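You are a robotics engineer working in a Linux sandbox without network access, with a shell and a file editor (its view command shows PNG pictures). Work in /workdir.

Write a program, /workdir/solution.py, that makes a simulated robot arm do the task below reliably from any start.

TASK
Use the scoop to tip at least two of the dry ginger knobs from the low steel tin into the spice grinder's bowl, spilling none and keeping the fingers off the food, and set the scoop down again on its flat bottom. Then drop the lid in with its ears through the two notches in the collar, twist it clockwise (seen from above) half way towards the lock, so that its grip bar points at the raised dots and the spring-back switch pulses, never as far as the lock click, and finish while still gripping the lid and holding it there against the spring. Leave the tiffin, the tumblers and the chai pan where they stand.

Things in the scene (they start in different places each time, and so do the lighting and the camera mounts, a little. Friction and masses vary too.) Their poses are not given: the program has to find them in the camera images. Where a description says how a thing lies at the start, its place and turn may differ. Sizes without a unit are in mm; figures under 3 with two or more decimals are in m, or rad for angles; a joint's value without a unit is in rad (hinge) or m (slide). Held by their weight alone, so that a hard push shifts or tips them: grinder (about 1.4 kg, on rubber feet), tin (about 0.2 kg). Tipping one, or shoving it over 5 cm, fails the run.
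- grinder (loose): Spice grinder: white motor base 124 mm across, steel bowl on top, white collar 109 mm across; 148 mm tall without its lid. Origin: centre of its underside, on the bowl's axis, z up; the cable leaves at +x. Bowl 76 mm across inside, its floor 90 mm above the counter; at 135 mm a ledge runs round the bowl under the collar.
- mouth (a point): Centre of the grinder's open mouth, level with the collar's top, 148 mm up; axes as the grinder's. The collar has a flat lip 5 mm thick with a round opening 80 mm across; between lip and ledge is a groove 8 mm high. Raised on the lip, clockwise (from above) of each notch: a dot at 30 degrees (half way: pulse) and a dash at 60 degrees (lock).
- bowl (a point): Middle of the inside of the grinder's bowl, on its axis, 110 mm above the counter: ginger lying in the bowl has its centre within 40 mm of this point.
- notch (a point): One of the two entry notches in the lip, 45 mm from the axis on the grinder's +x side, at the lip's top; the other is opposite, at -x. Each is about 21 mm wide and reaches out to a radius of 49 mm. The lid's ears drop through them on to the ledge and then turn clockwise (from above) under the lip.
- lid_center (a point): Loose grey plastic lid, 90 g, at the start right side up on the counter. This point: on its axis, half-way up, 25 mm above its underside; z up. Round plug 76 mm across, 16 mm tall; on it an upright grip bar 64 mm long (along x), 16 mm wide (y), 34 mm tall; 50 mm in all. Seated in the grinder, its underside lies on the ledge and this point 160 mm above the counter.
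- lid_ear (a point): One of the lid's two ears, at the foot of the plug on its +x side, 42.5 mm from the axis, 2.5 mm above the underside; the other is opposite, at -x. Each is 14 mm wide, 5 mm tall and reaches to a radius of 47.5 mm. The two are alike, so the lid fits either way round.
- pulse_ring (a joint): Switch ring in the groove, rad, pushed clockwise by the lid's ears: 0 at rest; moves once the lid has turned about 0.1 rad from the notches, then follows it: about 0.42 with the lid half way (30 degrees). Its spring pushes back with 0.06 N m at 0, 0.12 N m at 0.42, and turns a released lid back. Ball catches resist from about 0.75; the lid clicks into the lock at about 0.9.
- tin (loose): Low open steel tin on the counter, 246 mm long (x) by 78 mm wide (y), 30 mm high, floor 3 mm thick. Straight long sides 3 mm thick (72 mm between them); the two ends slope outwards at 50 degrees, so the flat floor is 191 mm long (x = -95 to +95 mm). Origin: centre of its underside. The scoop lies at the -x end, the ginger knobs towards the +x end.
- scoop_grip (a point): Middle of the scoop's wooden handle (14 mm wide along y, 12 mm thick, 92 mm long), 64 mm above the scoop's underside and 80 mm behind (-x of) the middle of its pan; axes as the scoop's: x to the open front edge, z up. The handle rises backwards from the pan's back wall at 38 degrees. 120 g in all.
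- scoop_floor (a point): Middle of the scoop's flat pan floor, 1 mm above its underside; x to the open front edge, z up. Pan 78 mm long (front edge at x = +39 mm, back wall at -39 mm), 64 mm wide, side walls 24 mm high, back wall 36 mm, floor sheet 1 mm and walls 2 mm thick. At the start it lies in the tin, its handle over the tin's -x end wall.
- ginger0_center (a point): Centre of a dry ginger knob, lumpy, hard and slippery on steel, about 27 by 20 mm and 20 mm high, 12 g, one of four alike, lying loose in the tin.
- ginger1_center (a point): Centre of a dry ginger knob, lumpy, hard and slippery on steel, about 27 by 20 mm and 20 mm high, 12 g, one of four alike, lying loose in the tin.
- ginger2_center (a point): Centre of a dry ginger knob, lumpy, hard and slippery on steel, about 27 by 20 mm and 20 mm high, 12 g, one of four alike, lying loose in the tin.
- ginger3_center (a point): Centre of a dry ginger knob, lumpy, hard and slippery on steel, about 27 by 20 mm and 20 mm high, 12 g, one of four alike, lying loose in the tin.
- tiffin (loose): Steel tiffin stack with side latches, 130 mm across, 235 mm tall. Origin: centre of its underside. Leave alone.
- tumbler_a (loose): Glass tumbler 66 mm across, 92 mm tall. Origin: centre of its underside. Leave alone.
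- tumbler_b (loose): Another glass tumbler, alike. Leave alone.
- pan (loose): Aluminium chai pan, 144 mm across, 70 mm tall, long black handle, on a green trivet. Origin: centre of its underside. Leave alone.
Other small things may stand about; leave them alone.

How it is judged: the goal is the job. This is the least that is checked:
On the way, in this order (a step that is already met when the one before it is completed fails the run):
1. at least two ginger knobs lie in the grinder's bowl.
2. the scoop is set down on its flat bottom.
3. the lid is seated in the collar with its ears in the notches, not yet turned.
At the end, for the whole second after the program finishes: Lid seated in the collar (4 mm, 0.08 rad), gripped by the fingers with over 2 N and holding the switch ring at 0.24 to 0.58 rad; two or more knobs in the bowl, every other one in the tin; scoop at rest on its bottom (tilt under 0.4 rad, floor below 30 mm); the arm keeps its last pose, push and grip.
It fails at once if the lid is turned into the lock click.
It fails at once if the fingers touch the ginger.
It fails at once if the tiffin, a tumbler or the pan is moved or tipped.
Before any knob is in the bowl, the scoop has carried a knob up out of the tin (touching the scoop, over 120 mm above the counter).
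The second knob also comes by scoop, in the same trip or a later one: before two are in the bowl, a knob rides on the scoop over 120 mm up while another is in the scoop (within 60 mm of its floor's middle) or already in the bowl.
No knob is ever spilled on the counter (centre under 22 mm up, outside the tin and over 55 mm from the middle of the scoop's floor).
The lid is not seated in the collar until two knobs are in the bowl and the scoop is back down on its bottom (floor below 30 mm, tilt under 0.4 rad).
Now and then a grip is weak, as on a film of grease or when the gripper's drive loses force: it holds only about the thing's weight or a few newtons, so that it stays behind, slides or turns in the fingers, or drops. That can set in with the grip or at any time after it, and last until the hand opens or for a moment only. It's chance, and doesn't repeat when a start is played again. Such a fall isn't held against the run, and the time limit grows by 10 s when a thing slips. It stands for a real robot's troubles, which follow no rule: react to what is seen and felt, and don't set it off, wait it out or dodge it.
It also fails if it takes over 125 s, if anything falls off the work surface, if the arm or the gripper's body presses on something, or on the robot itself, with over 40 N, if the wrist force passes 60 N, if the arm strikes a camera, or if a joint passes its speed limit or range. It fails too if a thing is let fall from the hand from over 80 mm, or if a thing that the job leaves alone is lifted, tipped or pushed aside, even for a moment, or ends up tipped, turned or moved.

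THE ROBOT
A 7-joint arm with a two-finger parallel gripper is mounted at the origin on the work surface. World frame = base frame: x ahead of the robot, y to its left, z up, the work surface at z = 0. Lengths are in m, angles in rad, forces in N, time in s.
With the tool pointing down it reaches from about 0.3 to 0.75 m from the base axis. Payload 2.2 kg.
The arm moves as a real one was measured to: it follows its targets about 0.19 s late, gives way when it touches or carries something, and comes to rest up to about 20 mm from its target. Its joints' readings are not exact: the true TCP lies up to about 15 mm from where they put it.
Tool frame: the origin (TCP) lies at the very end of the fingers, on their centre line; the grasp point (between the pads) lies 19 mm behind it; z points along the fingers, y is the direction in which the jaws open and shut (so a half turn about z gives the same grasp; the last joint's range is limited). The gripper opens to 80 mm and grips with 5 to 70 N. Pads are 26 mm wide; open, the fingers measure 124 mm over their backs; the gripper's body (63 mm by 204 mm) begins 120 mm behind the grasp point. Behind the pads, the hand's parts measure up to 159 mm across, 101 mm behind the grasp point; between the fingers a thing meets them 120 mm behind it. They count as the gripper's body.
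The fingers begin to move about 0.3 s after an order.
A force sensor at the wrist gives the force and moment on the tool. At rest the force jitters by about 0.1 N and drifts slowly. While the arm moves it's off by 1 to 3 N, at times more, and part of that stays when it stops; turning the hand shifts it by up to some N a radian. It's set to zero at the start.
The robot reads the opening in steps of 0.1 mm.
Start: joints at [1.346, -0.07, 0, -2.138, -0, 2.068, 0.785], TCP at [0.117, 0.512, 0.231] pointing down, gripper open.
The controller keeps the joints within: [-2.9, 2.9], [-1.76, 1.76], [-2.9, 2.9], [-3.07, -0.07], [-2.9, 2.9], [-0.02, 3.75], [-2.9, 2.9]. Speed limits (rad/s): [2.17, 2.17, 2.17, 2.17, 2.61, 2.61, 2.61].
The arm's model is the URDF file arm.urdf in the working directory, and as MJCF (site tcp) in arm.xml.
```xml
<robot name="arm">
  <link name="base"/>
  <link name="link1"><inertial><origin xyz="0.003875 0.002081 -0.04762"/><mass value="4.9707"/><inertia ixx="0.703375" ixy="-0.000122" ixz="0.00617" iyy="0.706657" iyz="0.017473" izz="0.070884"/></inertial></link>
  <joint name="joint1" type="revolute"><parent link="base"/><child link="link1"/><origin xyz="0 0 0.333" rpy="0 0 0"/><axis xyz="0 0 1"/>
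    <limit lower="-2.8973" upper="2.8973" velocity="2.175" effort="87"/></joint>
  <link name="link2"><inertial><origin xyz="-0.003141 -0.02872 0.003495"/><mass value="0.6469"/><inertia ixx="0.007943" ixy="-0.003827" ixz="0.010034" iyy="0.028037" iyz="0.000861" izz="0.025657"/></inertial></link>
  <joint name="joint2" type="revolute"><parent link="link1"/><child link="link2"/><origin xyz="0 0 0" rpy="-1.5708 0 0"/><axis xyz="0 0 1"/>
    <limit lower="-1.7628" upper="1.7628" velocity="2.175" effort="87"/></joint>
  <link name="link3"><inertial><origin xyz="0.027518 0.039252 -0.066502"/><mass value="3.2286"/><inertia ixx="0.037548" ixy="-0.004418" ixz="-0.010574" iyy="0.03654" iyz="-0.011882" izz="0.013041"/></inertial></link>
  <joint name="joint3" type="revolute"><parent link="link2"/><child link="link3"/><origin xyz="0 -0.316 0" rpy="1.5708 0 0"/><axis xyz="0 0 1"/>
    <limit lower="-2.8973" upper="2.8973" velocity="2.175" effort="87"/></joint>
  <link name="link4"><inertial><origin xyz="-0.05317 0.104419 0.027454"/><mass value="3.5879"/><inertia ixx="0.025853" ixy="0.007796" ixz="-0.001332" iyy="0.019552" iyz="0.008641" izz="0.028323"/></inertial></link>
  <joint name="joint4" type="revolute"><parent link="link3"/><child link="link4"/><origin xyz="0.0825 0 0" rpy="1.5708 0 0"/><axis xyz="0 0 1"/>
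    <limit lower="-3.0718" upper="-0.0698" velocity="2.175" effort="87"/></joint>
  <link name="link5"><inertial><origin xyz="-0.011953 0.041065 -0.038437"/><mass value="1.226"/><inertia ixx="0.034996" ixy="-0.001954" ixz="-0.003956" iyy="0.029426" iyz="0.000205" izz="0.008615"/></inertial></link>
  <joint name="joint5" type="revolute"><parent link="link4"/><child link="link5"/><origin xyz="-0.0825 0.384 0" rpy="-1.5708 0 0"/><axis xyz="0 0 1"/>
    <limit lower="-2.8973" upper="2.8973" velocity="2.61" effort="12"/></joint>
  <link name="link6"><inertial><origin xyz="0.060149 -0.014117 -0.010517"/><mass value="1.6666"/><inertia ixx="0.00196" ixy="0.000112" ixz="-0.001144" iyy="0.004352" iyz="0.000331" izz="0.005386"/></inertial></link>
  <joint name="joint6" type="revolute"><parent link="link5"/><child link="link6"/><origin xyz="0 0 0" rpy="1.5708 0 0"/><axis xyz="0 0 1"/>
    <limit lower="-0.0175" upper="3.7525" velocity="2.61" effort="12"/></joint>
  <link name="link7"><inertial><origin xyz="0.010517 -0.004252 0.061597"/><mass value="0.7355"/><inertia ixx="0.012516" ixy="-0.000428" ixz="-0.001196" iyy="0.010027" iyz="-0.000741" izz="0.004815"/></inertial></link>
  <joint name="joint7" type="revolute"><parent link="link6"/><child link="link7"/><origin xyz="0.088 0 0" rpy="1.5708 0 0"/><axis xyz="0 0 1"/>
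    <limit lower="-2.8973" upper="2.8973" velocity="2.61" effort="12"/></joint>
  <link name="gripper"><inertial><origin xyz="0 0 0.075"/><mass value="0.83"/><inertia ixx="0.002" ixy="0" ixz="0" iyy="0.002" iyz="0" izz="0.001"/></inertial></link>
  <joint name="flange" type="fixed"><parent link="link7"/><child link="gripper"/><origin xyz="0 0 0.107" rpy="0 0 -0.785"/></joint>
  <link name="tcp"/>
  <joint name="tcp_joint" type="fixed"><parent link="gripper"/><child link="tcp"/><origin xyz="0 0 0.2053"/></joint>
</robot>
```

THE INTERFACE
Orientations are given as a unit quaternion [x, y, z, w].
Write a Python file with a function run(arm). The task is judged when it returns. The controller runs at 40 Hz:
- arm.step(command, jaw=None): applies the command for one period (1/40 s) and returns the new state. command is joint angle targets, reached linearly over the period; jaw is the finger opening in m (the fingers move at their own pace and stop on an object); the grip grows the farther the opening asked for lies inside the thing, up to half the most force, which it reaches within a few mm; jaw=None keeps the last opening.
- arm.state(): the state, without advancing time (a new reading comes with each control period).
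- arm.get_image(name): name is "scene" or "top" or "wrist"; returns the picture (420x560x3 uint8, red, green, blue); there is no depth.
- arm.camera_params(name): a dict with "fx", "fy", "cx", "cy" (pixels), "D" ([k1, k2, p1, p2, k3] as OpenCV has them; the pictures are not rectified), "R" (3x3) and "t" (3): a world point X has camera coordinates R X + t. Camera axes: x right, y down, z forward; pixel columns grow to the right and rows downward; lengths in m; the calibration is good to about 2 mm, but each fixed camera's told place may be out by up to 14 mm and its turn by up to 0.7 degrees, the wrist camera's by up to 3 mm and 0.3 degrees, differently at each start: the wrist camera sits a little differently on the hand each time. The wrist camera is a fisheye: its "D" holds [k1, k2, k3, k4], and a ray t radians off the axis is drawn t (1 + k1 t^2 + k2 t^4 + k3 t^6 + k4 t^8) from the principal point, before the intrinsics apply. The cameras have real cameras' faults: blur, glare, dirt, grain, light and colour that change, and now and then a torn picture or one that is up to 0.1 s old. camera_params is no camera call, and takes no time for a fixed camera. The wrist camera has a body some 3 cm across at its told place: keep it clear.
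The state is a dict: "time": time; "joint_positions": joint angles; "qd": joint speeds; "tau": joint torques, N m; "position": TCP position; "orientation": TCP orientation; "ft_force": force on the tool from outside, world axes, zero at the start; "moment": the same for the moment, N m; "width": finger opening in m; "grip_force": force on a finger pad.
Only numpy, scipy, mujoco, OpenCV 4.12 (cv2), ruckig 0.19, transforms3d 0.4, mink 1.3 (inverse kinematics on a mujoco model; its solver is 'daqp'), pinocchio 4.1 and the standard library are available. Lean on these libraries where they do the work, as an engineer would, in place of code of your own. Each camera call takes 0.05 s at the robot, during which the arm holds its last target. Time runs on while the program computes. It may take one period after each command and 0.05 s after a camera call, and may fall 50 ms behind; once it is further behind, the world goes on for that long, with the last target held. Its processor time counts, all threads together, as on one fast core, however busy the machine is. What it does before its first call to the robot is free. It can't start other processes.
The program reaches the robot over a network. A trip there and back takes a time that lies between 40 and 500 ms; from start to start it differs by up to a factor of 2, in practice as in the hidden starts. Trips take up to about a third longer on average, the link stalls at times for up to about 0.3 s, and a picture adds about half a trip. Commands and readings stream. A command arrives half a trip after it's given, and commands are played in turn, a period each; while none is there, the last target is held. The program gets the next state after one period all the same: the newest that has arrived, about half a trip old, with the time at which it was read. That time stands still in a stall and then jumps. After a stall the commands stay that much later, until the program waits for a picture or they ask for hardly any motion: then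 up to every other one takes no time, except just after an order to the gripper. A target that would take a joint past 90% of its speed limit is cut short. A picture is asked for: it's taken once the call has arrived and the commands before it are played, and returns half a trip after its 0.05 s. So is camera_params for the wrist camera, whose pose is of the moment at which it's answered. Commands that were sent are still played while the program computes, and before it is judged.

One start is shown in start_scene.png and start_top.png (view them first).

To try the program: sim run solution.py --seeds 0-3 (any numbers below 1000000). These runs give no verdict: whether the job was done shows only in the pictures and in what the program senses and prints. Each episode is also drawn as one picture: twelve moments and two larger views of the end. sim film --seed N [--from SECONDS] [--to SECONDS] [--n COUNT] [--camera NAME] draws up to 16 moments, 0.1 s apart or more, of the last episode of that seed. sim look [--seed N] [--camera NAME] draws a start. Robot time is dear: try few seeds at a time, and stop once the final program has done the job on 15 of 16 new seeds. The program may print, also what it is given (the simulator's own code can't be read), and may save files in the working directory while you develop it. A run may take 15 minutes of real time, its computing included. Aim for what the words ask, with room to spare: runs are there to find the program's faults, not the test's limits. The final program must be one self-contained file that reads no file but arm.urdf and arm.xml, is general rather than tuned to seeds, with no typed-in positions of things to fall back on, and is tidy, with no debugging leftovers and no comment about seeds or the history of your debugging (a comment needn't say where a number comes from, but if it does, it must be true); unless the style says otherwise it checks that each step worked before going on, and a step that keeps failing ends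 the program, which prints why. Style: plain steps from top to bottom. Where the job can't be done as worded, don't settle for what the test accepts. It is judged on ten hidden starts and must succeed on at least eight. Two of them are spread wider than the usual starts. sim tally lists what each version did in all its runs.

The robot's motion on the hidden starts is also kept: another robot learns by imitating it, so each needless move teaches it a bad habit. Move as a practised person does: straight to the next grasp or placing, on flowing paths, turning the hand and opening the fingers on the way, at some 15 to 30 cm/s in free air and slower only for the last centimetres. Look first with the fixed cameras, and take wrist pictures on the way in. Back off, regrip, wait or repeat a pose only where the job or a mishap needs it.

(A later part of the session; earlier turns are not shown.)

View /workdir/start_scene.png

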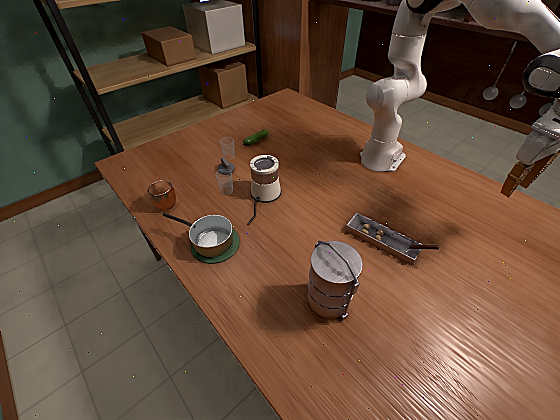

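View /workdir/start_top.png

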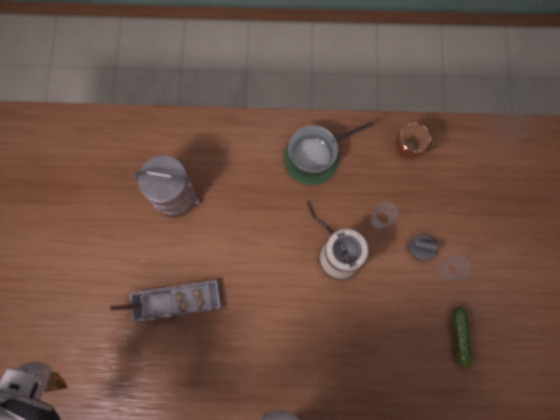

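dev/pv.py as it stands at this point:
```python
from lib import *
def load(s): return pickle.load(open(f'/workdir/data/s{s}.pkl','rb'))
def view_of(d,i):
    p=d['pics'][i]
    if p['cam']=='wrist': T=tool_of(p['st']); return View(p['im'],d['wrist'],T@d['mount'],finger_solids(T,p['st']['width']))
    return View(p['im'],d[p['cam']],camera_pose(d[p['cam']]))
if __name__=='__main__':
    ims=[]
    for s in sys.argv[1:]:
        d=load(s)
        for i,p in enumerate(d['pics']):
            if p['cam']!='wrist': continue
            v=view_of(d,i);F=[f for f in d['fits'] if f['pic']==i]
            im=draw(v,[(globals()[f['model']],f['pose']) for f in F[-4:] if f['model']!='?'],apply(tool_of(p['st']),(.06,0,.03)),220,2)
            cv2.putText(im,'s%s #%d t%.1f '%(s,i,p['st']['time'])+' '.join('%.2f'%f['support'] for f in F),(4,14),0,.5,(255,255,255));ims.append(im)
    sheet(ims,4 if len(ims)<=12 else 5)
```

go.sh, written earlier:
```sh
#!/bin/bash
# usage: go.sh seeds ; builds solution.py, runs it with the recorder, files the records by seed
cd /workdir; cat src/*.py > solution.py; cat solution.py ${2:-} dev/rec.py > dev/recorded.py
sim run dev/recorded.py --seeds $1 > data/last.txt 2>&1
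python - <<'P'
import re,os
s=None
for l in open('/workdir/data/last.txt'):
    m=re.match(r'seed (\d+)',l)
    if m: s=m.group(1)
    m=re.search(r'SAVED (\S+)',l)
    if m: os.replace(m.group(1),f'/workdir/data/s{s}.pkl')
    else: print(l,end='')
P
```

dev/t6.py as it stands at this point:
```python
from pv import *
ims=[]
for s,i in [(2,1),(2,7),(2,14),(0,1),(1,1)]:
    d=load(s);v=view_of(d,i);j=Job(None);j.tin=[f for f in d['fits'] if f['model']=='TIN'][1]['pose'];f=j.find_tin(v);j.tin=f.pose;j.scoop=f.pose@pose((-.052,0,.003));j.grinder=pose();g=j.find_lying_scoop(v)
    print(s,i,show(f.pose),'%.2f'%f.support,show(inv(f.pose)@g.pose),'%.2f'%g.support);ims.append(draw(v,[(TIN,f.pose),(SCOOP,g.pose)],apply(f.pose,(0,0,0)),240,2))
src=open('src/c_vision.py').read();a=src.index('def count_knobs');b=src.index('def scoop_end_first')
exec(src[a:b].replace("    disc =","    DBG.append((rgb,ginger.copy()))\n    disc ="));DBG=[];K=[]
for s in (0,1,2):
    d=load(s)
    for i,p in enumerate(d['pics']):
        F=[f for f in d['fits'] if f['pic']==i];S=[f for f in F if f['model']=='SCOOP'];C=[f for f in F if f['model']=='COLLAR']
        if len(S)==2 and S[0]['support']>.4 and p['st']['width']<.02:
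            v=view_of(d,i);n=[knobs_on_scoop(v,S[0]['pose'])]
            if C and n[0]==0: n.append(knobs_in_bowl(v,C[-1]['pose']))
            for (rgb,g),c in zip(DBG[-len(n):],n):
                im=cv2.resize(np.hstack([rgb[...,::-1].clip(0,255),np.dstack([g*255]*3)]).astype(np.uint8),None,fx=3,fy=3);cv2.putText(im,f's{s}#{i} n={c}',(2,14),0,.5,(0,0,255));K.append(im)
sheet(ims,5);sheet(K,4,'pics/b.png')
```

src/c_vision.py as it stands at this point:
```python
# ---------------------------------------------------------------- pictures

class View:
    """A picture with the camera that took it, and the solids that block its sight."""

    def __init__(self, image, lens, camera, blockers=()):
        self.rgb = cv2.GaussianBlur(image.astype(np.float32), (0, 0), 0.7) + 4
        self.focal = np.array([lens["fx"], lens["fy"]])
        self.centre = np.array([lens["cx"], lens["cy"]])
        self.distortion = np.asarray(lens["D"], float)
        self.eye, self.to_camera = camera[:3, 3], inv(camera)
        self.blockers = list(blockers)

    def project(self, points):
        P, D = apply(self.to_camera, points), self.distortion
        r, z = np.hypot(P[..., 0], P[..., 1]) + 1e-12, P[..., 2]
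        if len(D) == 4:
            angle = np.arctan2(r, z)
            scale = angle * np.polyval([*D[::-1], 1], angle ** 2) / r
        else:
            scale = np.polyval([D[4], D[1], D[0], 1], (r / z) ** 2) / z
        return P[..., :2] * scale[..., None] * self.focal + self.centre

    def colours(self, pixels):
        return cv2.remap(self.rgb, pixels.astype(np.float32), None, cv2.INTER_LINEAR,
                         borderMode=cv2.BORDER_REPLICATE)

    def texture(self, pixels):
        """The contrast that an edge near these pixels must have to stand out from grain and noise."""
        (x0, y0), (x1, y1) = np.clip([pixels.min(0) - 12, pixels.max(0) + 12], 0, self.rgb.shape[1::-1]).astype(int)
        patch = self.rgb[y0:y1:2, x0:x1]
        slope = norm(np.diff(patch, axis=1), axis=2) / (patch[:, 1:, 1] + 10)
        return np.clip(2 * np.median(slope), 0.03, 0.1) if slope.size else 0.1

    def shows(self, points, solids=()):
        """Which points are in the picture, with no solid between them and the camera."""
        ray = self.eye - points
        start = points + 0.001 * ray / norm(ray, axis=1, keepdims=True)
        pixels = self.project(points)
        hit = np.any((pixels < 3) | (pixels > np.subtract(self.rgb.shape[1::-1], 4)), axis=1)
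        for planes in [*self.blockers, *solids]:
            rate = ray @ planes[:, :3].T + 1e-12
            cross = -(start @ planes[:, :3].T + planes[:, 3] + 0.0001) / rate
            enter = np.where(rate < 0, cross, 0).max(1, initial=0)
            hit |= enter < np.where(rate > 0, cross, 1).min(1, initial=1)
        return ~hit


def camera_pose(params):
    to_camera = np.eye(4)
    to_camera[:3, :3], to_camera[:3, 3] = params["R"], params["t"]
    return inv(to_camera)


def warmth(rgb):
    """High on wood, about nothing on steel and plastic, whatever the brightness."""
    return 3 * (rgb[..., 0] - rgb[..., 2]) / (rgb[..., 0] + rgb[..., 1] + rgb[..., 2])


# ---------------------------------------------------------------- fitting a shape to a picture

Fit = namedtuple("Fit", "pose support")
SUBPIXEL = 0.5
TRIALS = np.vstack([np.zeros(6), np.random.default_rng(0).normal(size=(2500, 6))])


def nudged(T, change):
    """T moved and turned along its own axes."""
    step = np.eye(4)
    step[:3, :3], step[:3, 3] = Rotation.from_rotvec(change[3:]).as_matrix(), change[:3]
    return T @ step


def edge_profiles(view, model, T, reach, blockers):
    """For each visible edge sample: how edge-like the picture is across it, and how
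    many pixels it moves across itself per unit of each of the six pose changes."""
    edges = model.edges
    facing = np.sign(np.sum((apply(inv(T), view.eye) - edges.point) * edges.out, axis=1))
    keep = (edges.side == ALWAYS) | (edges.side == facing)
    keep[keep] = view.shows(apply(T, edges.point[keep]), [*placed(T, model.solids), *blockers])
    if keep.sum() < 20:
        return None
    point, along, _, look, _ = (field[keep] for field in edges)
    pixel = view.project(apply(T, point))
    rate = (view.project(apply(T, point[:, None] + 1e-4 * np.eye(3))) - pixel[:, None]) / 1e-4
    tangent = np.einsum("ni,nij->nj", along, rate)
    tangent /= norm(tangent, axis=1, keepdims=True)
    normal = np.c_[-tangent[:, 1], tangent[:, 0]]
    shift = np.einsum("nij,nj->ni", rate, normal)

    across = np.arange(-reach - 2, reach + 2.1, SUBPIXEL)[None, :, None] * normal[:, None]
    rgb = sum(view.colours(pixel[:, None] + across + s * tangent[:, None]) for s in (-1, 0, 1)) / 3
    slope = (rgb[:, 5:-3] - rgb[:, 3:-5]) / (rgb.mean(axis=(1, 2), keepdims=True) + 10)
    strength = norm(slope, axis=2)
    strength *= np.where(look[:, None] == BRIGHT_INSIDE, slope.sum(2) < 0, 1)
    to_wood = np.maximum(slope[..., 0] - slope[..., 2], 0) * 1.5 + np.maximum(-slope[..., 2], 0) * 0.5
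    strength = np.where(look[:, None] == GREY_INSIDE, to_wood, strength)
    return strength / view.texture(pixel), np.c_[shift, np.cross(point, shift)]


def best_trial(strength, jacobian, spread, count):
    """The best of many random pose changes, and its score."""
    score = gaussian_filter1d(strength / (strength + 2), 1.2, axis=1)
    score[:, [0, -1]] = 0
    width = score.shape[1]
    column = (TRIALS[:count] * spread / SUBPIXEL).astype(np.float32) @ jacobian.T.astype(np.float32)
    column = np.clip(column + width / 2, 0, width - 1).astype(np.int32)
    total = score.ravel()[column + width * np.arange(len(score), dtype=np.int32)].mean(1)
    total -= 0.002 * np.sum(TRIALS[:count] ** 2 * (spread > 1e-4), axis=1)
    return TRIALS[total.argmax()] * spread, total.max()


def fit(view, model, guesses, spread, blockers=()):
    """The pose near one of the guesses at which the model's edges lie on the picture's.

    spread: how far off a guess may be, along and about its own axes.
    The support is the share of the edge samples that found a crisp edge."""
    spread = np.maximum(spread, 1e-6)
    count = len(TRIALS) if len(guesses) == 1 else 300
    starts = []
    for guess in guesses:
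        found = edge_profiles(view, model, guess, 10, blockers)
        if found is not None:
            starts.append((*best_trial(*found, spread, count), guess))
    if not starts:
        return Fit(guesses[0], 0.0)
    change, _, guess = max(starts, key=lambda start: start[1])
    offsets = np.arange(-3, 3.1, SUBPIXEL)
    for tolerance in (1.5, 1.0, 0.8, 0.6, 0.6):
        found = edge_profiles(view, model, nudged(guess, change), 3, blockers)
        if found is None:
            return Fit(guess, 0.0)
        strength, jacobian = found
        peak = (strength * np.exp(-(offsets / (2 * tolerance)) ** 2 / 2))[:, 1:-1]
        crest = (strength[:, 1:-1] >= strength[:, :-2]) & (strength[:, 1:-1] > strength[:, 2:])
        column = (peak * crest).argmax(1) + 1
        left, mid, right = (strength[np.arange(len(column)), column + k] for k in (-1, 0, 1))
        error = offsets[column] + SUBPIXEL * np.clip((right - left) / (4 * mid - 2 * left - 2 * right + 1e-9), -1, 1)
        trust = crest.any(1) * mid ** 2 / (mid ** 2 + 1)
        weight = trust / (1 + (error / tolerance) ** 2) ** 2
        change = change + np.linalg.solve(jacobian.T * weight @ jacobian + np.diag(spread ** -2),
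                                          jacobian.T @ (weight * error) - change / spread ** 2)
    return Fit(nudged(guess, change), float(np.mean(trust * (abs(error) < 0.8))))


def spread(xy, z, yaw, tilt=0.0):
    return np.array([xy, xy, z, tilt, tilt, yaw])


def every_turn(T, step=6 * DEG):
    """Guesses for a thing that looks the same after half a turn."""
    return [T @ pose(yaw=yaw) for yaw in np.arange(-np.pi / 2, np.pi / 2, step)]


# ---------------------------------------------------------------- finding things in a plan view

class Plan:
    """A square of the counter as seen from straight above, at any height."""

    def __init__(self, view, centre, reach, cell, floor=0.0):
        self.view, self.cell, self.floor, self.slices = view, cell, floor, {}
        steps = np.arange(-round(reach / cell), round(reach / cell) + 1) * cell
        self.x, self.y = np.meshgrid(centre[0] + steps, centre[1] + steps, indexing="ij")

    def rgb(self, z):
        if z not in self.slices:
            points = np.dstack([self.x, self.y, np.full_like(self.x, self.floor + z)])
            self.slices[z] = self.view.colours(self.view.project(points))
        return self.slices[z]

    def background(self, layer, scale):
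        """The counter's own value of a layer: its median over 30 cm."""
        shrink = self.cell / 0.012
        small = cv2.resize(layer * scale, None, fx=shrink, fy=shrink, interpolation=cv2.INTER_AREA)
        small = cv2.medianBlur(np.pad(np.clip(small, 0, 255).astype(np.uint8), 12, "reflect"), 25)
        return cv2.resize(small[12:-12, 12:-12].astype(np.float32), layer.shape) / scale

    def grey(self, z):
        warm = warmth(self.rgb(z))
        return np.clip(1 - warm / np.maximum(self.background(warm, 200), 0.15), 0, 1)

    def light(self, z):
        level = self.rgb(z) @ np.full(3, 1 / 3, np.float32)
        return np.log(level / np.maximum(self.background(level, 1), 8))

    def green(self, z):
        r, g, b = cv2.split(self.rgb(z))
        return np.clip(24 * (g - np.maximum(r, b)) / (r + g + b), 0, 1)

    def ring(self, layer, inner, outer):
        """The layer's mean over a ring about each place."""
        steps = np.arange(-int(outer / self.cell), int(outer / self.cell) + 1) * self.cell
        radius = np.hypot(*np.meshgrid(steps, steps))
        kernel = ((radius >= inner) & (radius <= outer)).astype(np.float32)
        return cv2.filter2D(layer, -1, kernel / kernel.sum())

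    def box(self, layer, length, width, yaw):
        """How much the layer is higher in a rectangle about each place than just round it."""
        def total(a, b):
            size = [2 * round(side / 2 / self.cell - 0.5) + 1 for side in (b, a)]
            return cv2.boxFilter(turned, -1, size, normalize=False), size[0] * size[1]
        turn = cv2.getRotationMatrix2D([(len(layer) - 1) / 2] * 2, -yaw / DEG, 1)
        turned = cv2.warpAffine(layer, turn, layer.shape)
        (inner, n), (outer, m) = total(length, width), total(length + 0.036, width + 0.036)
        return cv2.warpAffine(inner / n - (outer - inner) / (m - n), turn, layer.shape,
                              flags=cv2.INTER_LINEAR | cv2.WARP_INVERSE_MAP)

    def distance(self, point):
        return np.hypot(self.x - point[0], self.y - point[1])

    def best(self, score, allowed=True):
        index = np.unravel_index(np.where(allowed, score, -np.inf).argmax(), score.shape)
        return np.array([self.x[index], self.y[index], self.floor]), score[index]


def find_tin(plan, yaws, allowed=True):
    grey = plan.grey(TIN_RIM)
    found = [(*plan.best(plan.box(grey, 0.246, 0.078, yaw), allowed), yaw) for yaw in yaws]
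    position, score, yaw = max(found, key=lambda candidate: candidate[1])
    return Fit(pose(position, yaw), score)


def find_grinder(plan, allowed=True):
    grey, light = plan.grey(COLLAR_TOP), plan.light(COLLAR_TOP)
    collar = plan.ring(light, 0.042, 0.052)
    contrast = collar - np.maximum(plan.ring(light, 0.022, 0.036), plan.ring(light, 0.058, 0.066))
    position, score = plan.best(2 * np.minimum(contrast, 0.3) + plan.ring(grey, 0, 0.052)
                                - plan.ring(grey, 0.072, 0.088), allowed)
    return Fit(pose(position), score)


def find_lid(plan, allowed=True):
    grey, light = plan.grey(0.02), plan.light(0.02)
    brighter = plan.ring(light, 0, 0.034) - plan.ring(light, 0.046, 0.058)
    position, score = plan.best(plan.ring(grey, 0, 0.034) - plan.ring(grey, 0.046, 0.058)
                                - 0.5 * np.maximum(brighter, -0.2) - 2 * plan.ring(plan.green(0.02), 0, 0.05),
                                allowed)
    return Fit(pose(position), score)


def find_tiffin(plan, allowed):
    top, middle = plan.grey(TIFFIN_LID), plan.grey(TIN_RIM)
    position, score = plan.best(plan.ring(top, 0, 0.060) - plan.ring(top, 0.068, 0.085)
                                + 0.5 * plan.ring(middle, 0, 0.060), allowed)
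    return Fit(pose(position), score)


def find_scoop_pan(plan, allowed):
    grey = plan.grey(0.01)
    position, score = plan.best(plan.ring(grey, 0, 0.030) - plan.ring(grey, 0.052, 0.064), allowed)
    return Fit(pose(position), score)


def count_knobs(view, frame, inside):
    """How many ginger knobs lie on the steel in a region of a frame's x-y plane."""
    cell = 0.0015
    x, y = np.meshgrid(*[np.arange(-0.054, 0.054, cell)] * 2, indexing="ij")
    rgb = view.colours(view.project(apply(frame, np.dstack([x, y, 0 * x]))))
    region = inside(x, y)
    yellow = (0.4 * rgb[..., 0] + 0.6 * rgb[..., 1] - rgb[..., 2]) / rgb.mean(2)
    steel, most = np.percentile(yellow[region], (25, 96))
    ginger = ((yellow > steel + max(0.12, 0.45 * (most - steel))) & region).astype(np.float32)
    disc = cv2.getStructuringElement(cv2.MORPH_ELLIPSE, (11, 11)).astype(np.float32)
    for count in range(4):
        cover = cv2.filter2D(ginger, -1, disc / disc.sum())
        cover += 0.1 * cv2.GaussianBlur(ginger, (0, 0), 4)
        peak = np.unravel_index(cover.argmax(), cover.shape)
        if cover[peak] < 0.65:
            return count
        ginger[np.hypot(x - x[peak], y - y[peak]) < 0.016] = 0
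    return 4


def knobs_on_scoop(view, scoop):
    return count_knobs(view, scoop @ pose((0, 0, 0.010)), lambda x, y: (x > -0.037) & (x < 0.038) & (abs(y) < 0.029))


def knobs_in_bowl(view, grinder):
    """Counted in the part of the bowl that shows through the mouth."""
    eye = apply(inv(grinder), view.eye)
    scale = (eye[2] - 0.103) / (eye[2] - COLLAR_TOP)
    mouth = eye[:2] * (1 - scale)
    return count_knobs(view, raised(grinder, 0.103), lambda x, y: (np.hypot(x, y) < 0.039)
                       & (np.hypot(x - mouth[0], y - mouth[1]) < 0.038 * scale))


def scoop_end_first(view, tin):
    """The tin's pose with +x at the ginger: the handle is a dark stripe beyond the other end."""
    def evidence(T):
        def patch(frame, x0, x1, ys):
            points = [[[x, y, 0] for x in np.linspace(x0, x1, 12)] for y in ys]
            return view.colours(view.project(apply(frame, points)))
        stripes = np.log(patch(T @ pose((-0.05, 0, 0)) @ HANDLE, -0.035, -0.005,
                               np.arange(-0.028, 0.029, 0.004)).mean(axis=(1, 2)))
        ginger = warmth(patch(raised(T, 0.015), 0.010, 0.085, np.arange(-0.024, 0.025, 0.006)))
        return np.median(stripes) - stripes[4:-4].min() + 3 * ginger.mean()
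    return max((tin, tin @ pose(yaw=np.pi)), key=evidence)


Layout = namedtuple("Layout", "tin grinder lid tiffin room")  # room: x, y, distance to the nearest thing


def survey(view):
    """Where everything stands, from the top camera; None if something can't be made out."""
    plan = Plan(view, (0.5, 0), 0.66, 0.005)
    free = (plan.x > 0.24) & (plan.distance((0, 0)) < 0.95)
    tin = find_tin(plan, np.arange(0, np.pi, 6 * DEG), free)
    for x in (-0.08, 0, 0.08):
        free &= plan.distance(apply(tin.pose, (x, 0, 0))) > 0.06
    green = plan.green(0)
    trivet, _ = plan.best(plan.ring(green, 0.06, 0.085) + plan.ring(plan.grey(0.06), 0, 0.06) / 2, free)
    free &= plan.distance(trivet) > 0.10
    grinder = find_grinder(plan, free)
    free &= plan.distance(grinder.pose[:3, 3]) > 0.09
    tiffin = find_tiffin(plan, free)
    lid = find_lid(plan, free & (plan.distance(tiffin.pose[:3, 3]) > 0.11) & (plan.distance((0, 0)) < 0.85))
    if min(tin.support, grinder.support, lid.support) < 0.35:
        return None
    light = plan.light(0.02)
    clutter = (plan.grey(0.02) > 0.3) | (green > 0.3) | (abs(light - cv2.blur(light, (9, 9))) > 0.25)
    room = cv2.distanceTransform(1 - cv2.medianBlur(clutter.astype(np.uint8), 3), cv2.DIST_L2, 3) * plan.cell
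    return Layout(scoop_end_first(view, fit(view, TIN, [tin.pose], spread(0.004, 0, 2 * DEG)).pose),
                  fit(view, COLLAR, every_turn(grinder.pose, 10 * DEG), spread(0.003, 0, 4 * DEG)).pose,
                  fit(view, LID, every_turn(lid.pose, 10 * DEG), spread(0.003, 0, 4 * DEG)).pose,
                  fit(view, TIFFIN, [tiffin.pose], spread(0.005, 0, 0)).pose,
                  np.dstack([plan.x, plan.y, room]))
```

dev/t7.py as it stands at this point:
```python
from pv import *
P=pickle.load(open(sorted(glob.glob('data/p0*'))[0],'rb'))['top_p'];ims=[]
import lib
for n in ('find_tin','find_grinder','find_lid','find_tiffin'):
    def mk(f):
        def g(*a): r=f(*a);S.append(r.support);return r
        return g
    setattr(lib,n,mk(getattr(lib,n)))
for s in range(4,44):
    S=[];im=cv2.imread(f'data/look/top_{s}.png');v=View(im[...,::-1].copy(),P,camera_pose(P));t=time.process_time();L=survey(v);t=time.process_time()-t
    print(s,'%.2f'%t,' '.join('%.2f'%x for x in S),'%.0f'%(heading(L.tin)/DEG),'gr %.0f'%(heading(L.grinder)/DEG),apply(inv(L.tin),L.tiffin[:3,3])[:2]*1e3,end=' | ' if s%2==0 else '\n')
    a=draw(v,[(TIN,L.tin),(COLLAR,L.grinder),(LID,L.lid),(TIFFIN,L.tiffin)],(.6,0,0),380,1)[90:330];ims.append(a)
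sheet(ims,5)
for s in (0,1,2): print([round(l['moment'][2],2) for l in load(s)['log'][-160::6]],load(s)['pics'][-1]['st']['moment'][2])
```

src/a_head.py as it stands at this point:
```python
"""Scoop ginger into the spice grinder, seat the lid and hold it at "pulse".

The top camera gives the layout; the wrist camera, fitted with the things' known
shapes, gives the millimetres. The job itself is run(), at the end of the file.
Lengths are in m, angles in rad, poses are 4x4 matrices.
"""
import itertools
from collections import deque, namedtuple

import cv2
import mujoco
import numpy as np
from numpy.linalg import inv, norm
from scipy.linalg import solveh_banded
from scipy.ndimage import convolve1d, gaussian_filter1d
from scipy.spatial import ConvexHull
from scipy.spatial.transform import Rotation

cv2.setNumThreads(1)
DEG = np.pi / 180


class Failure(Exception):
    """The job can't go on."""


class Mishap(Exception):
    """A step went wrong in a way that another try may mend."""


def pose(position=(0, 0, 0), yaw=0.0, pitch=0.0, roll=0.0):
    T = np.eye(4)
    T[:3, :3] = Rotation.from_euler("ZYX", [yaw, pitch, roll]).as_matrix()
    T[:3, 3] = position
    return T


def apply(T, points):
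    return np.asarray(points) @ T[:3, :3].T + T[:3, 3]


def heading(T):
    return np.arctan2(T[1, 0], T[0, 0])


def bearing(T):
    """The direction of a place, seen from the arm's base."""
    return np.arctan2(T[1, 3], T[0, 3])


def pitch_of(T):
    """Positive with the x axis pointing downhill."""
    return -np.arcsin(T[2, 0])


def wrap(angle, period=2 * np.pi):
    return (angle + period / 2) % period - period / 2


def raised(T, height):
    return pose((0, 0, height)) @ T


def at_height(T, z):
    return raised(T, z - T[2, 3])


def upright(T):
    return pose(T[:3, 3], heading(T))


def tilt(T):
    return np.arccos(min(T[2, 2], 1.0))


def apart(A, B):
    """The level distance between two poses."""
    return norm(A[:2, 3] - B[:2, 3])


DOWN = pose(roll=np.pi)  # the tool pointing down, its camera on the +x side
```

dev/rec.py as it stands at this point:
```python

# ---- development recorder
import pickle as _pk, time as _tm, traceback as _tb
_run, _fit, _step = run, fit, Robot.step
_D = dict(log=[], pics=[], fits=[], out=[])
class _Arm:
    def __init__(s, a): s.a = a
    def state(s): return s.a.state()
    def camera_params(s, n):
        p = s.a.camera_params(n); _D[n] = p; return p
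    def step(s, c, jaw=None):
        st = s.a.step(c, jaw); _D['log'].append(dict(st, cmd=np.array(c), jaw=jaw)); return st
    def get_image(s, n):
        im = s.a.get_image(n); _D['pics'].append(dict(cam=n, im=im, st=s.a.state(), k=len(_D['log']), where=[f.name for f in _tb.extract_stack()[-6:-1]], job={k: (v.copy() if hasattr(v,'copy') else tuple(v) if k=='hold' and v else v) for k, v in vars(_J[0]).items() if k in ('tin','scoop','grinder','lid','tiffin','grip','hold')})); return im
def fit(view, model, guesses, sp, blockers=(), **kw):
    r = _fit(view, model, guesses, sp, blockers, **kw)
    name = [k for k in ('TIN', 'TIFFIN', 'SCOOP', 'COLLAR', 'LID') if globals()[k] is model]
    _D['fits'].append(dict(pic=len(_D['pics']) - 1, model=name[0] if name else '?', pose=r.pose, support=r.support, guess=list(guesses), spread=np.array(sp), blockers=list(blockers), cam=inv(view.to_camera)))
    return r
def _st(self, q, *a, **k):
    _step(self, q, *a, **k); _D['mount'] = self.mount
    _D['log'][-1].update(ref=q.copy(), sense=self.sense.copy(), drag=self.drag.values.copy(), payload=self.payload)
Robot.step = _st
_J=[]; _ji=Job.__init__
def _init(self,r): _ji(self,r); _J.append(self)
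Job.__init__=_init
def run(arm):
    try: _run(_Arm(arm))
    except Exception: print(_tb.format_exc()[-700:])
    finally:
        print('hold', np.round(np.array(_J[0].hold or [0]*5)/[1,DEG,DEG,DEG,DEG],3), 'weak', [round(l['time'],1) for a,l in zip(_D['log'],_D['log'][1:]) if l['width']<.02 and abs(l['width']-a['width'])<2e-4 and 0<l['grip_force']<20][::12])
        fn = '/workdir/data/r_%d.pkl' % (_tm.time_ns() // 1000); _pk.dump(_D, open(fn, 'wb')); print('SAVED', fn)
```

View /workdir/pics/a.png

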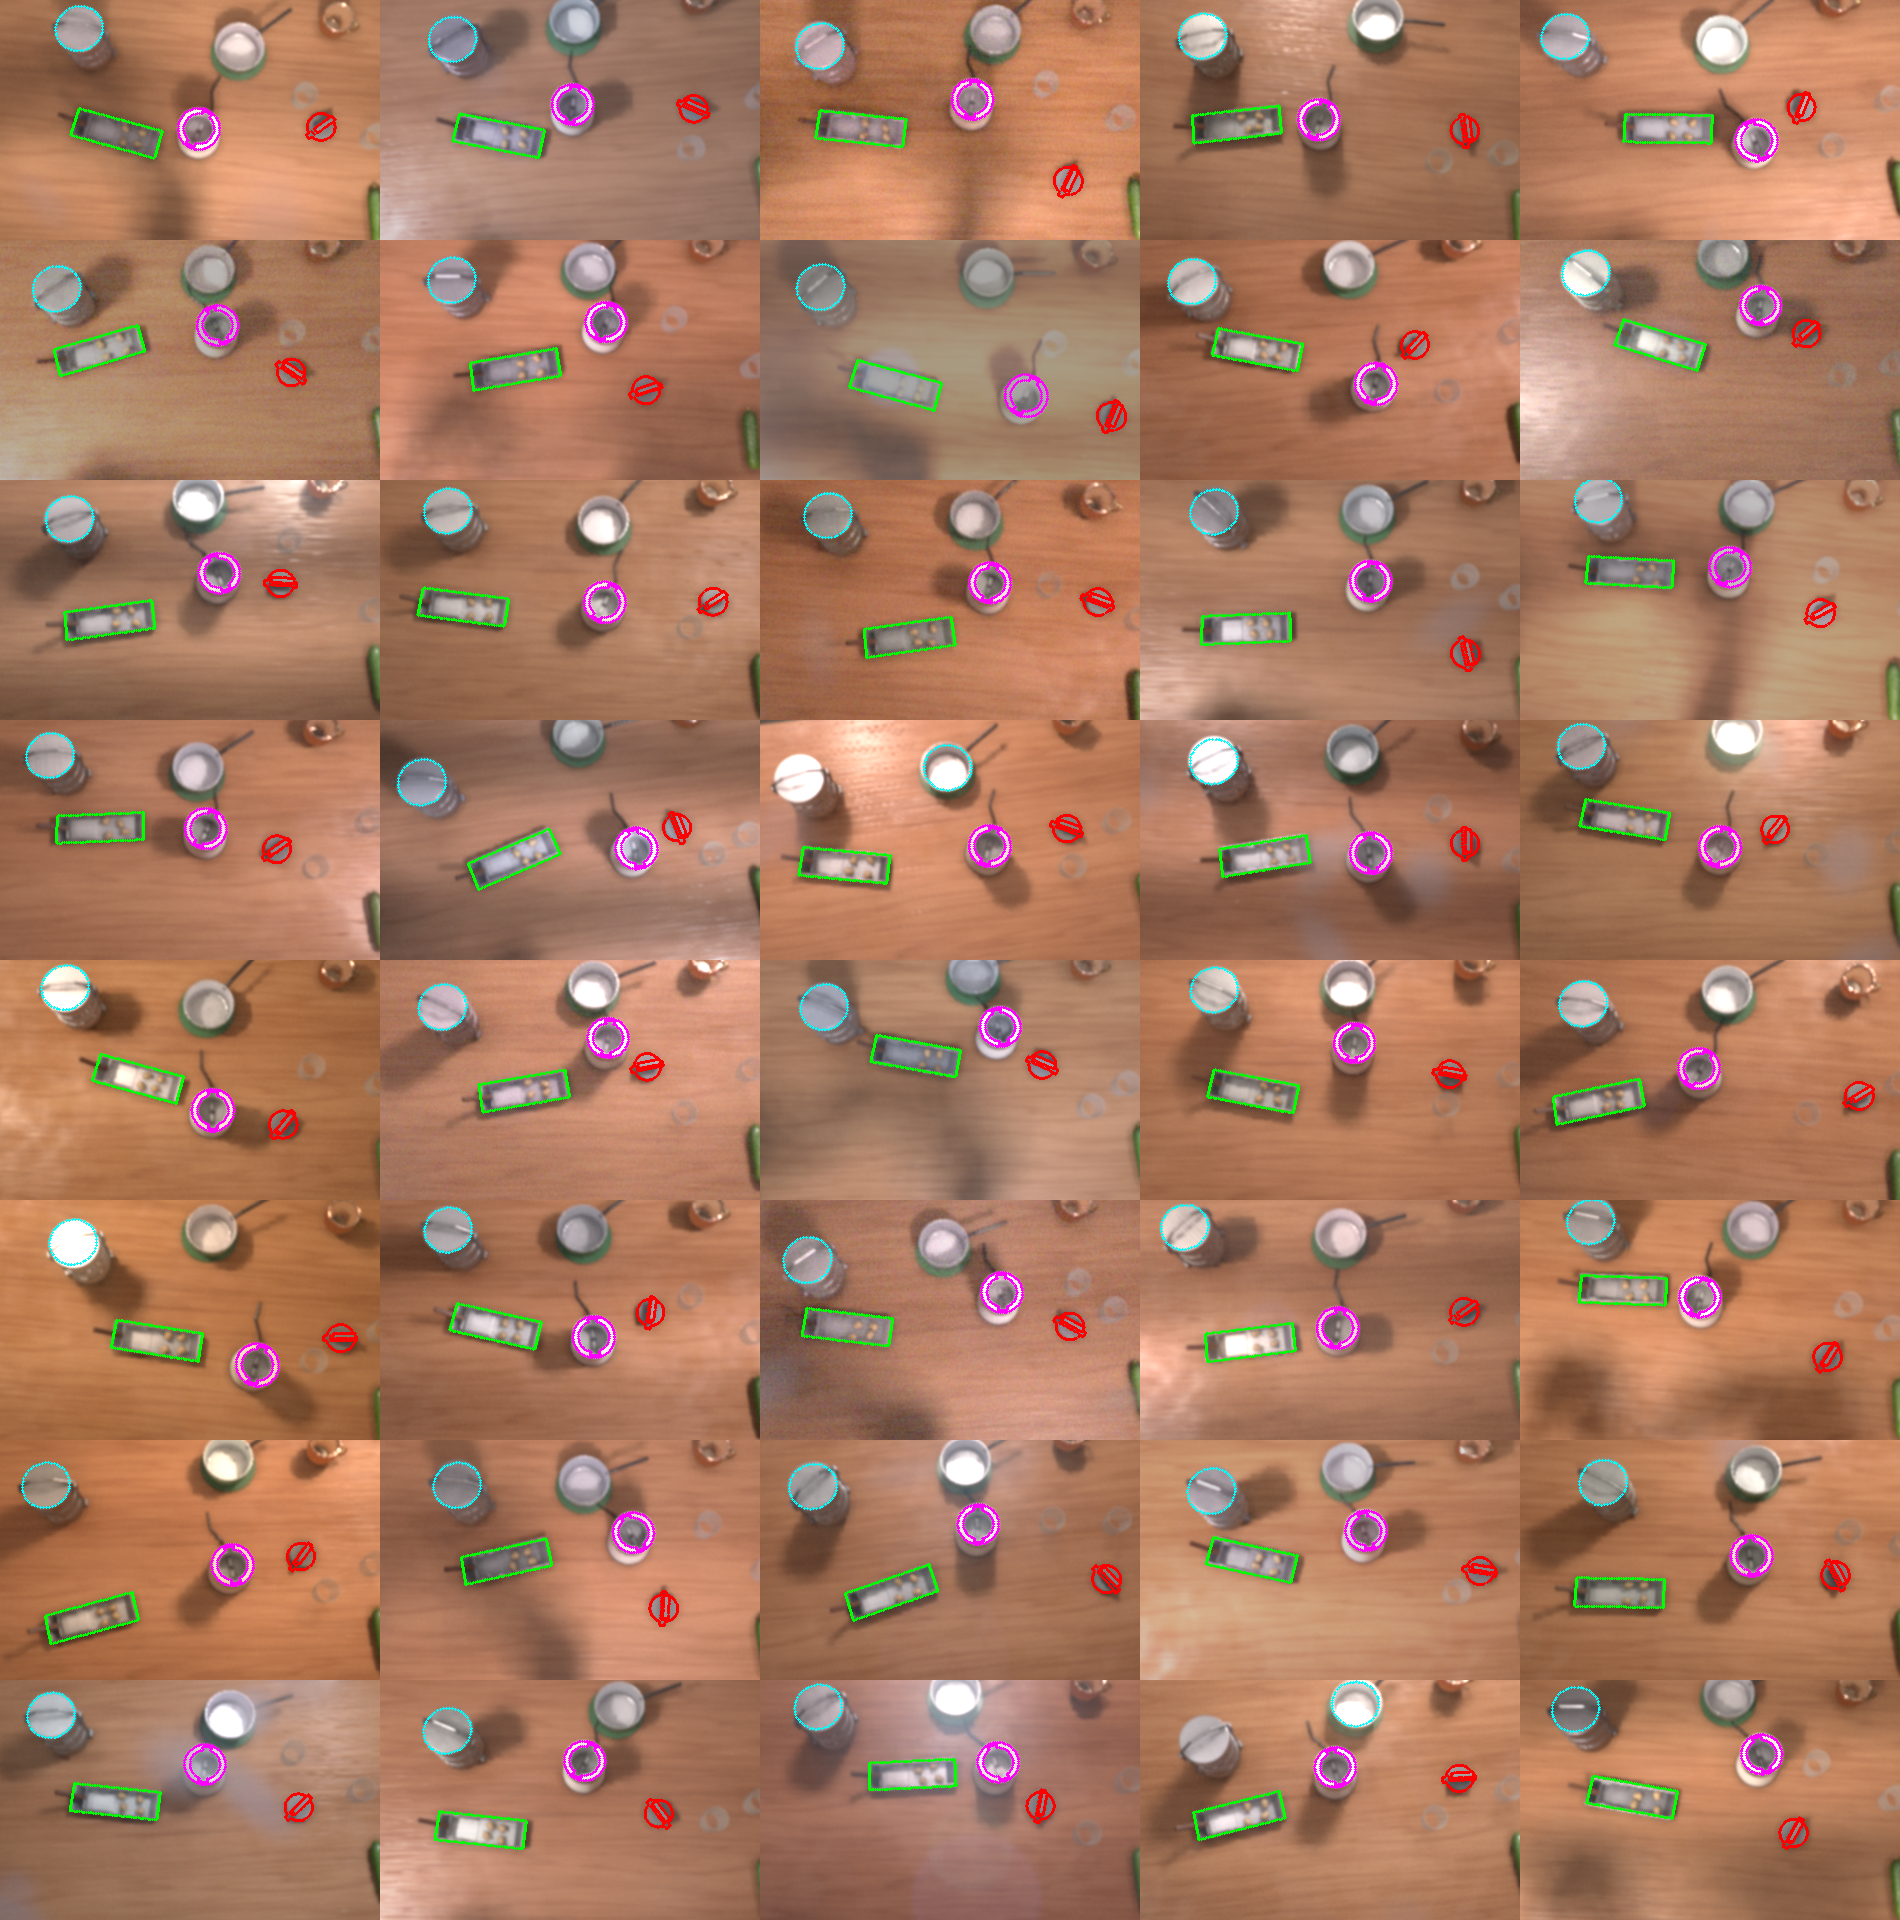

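```bash
cd /workdir; python - <<'E'
s=open('src/c_vision.py').read()
a=s.index("def find_tiffin");b=s.index("def find_scoop_pan")
s=s[:a]+'''def find_tiffin_and_pan(plan, allowed):
    """The two big steel discs; the pan is the one with green round it."""
    top = plan.grey(TIFFIN_LID)
    score = plan.ring(top, 0, 0.060) - plan.ring(top, 0.070, 0.090) + 0.5 * plan.ring(plan.grey(TIN_RIM), 0, 0.060)
    first, _ = plan.best(score, allowed)
    second, _ = plan.best(score, allowed & (plan.distance(first) > 0.15))
    green = plan.green(TIN_RIM)
    return sorted((first, second), key=lambda place: green[plan.distance(place) < 0.11].sum())


'''+s[b:]
a=s.index("    green = plan.green(0)\n");b=s.index("    light = plan.light(0.02)\n    clutter")
s=s[:a]+'''    grinder = find_grinder(plan, free)
    free &= plan.distance(grinder.pose[:3, 3]) > 0.09
    tiffin, pan = find_tiffin_and_pan(plan, free)
    lid = find_lid(plan, free & (plan.distance(tiffin) > 0.10) & (plan.distance(pan) > 0.10)
                   & (plan.distance((0, 0)) < 0.85))
    if min(tin.support, grinder.support / 2, lid.support) < 0.25:
        return None
'''+s[b:]
s=s.replace("[tiffin.pose], spread","[pose(tiffin)], spread").replace("(green > 0.3)","(plan.green(0.02) > 0.3)")
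s=s.replace("- plan.ring(grey, 0.072, 0.088), allowed)","- plan.ring(grey, 0.072, 0.088) - 2 * plan.ring(plan.green(COLLAR_TOP), 0, 0.07), allowed)")
open('src/c_vision.py','w').write(s)
E
sed -i "s/,'find_tiffin'):/):/" dev/t7.py; python dev/t7.py | head -20 | awk -F'|' '{print $1 "|" $2}' | cut -c1-140; python - <<'E'
import sys;sys.path.insert(0,'/workdir/dev')
from pv import *
import cProfile,pstats
d=load(0);v=view_of(d,0);cProfile.run('survey(v)','/tmp/p');pstats.Stats('/tmp/p').sort_stats('tottime').print_stats(6)
E
dev/go.sh 12-13
```

```text
4 1.53 0.64 1.36 0.88 -107 gr -30 [-145.9  222.6] | 5 1.35 0.69 1.50 0.94 -103 gr -10 [-146.2  205.8]
6 1.44 0.57 1.38 0.84 -97 gr -10 [-104.4  182.2] | 7 1.62 0.53 1.36 0.83 -85 gr -22 [-43.3 213.7]
8 1.47 0.67 1.41 0.88 -92 gr 19 [-262.3  214.1] | 9 1.46 0.65 1.27 0.75 -75 gr 20 [-45.6 150.9]
10 1.49 0.68 1.42 0.83 -82 gr -22 [-115.4  232.4] | 11 1.40 0.57 1.29 1.01 -107 gr -31 [-238.4  179.5]
12 1.41 0.60 1.42 0.84 -102 gr -18 [-176.3  119.2] | 13 1.47 0.62 1.30 0.79 -109 gr -13 [-220.2   98. ]
14 1.37 0.60 1.42 0.94 -84 gr 20 [-53.2 254. ] | 15 1.34 0.59 1.40 0.79 -99 gr -30 [-47.  224.9]
16 1.26 0.61 1.36 0.77 -83 gr -13 [-160.8  327.3] | 17 1.32 0.67 1.45 0.85 -89 gr -11 [-56.2 290.2]
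18 1.25 0.70 1.50 0.88 -95 gr -30 [-70.6 153.2] | 19 1.32 0.66 1.39 0.88 -89 gr -26 [-101.6  164.8]
20 1.18 0.67 1.56 1.00 -68 gr 8 [-135.  252.] | 21 1.41 0.54 1.37 0.83 -97 gr -18 [-113.5  199.4]
22 1.42 0.52 1.39 0.91 -82 gr 4 [-80.2 240.8] | 23 1.34 0.59 1.29 0.66 -101 gr -22 [-117.2  145.1]
24 1.50 0.53 1.32 0.74 -107 gr -2 [-229.  159.] | 25 1.40 0.58 1.30 0.84 -82 gr -9 [-164.   227.3]
26 1.38 0.71 1.38 1.00 -102 gr 11 [-240.8   51.6] | 27 1.36 0.59 1.31 0.85 -102 gr -12 [-129.3  223.9]
28 1.49 0.55 1.34 0.80 -80 gr -32 [ 32.3 233.3] | 29 1.44 0.50 1.28 0.66 -101 gr -19 [-245.8  200.3]
30 1.35 0.65 1.51 0.97 -104 gr 3 [-154.9  200.2] | 31 1.36 0.57 1.35 0.84 -98 gr 1 [-94.1 139.8]
32 1.24 0.47 1.31 0.89 -84 gr -10 [-119.8  300.9] | 33 1.32 0.52 1.39 0.85 -93 gr -19 [-67.3 144.6]
34 1.36 0.49 1.23 0.69 -76 gr 9 [-12.1 347.2] | 35 1.21 0.63 1.37 0.88 -79 gr 23 [-71.7 193.8]
36 1.41 0.64 1.34 0.89 -72 gr -1 [-97.5 313.1] | 37 1.35 0.68 1.33 0.91 -104 gr 10 [-115.2  131.4]
38 1.24 0.62 1.38 0.94 -93 gr 4 [-29.6 269.2] | 39 1.15 0.68 1.08 0.85 -98 gr -9 [-170.8  184. ]
40 1.19 0.63 1.38 0.87 -98 gr -28 [-92.1 231.8] | 41 1.43 0.51 1.31 0.93 -89 gr 18 [-229.   156.8]
42 1.47 0.63 1.39 0.95 -77 gr 14 [-25.9 186.6] | 43 1.44 0.57 1.33 0.82 -102 gr 14 [-164.7  178.3]
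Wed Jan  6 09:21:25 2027    /tmp/p

         30361 function calls in 1.030 seconds

   Ordered by: internal time
   List reduced from 232 to 6 due to restriction <6>

   ncalls  tottime  percall  cumtime  percall filename:lineno(function)
       14    0.508    0.036    0.508    0.036 {filter2D}
       58    0.041    0.001    0.264    0.005 <string>:275(edge_profiles)
       60    0.040    0.001    0.040    0.001 {warpAffine}
     1048    0.038    0.000    0.038    0.000 {method 'reduce' of 'numpy.ufunc' objects}
      182    0.036    0.000    0.067    0.000 <string>:215(project)
      232    0.034    0.000    0.062    0.000 <string>:293(<genexpr>)


seed 12: ran (33.49 s, 0.68 s of it while the program computed)
  peaks (forces smoothed over 0.04 s; joint_speed as a share of its limit): {'wrist_N': 3.04, 'joint_speed': 0.51}
  printed:
    4 knobs in the bowl
    lid turned 29 degrees against 0.13 N m
    hold [2.0e-02 3.6e+01 0.0e+00 0.0e+00 0.0e+00] weak []
seed 13: ran (31.78 s, 0.68 s of it while the program computed)
  peaks (forces smoothed over 0.04 s; joint_speed as a share of its limit): {'wrist_N': 3.49, 'joint_speed': 0.47}
  printed:
    4 knobs in the bowl
    lid turned 30 degrees against 0.12 N m
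    hold [2.0e-02 2.4e+01 0.0e+00 0.0e+00 0.0e+00] weak []
seed 12 drawn, picture: /workdir/pics/film_12_12.png
seed 13 drawn, picture: /workdir/pics/film_12_13.png
2 run
```

```bash
cd /workdir; python - <<'E'
s=open('src/c_vision.py').read()
s=s.replace("return cv2.filter2D(layer, -1, kernel / kernel.sum())",'return fftconvolve(np.pad(layer, len(kernel) // 2, "edge"), kernel / kernel.sum(), "valid")')
open('src/c_vision.py','w').write(s)
s=open('src/a_head.py').read()
s=s.replace("from scipy.spatial import","from scipy.signal import fftconvolve\nfrom scipy.spatial import")
open('src/a_head.py','w').write(s)
s=open('dev/rec.py').read()
s=s.replace("    try: _run(_Arm(arm))\n","    try:\n        _run(_Arm(arm)); _D['end']=[arm.get_image('top'),arm.get_image('scene'),arm.get_image('wrist')]; s=arm.state(); print('end grip %.0f mz %.2f'%(s['grip_force'],s['moment'][2]))\n")
s=s.replace("np.round(np.array(_J[0].hold or [0]*5)/[1,DEG,DEG,DEG,DEG],3)","np.round(np.array(_J[0].hold or [0]*5)/[.001,DEG,DEG,DEG,DEG]).astype(int)")
open('dev/rec.py','w').write(s)
E
cat > dev/end.py <<'E'
from pv import *
# before | after | wrist views of the pour and of the end
rows=[]
for s in sys.argv[1:]:
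    d=load(s)
    if 'end' not in d: print(s,'no end');continue
    a,b=d['pics'][0]['im'],d['end'][0];va=view_of(d,0);vb=View(b,d['top'],camera_pose(d['top']))
    F={f['model']:f['pose'] for f in d['fits'] if f['pic']==0};o=[]
    for n,m,sp in(('TIFFIN',TIFFIN,spread(.004,0,0)),('TIN',TIN,spread(.008,0,2*DEG))):
        A,B=fit(va,m,[F[n]],sp),fit(vb,m,[F[n]],sp);o.append('%s moved %.1f mm %.1f deg'%(n,apart(A.pose,B.pose)*1e3,(heading(B.pose)-heading(A.pose))/DEG))
    print(s,*o)
    P=[i for i,p in enumerate(d['pics']) if 'pour' in p['where']]
    def n(x): return np.clip(x[...,::-1]*(125/x.mean()),0,255).astype(np.uint8)
    r=[n(a[110:370,80:520]),n(b[110:370,80:520])]+[n(d['pics'][i]['im'][20:280,210:390]) for i in (P[0]-1,P[0],P[-1])] if P else []
    if not r: continue
    r.append(n(d['end'][2][60:320,190:400]));r=np.hstack(r);cv2.putText(r,s,(5,20),0,.7,(255,255,255),2);rows.append(r)
sheet(rows,1)
E
dev/go.sh 31,33,37,9; python dev/end.py 31 33 37 9
```

View /workdir/pics/a.png

```text
seed 31: ran (36.08 s, 0.66 s of it while the program computed)
  peaks (forces smoothed over 0.04 s; joint_speed as a share of its limit): {'wrist_N': 6.2, 'joint_speed': 0.54}
  printed:
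    stopped: the scoop doesn't bring two knobs into the bowl
    end grip 35 mz 0.03
    hold [20 36 12 10  0] weak []
seed 33: ran (32.57 s, 0.32 s of it while the program computed)
  peaks (forces smoothed over 0.04 s; joint_speed as a share of its limit): {'wrist_N': 3.81, 'joint_speed': 0.51}
  printed:
    2 knobs in the bowl
    lid turned 30 degrees against 0.17 N m
    end grip 35 mz 0.16
    hold [-24   0   8  10  10] weak []
seed 37: ran (37.21 s, 0.69 s of it while the program computed)
  peaks (forces smoothed over 0.04 s; joint_speed as a share of its limit): {'wrist_N': 2.98, 'joint_speed': 0.52}
  printed:
    4 knobs in the bowl
    lid turned 30 degrees against 0.14 N m
    end grip 35 mz 0.17
    hold [20 36 12  5  0] weak []
seed 9: ran (59.36 s, 1.15 s of it while the program computed)
  peaks (forces smoothed over 0.04 s; joint_speed as a share of its limit): {'wrist_N': 13.64, 'joint_speed': 0.54}
  printed:
    3 knobs in the bowl
    the lid came down on the lip
    the lid came down on the lip
    the lid came down on the lip
    the lid came down on the lip
    closing and pulsing, try 1: the lid doesn't drop through the notches
    the lid came down on the lip
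    the lid came down on the lip
    the lid came down on the lip
    the lid came down on the lip
    closing and pulsing, try 2: the lid doesn't drop through the notches
    lid turned 30 degrees against 0.07 N m
    end grip 35 mz 0.03
    hold [-24   0   4   5  10] weak []
seed 9 drawn, picture: /workdir/pics/film_16_9.png
seed 31 drawn, picture: /workdir/pics/film_16_31.png
seed 33 drawn, picture: /workdir/pics/film_16_33.png
seed 37 drawn, picture: /workdir/pics/film_16_37.png
4 run
31 TIFFIN moved 0.4 mm 0.0 deg TIN moved 22.7 mm 2.1 deg
33 TIFFIN moved 0.1 mm 0.0 deg TIN moved 4.4 mm 1.4 deg
37 TIFFIN moved 0.1 mm -0.0 deg TIN moved 2.6 mm -0.2 deg
9 TIFFIN moved 0.2 mm -0.0 deg TIN moved 6.3 mm 1.3 deg
```

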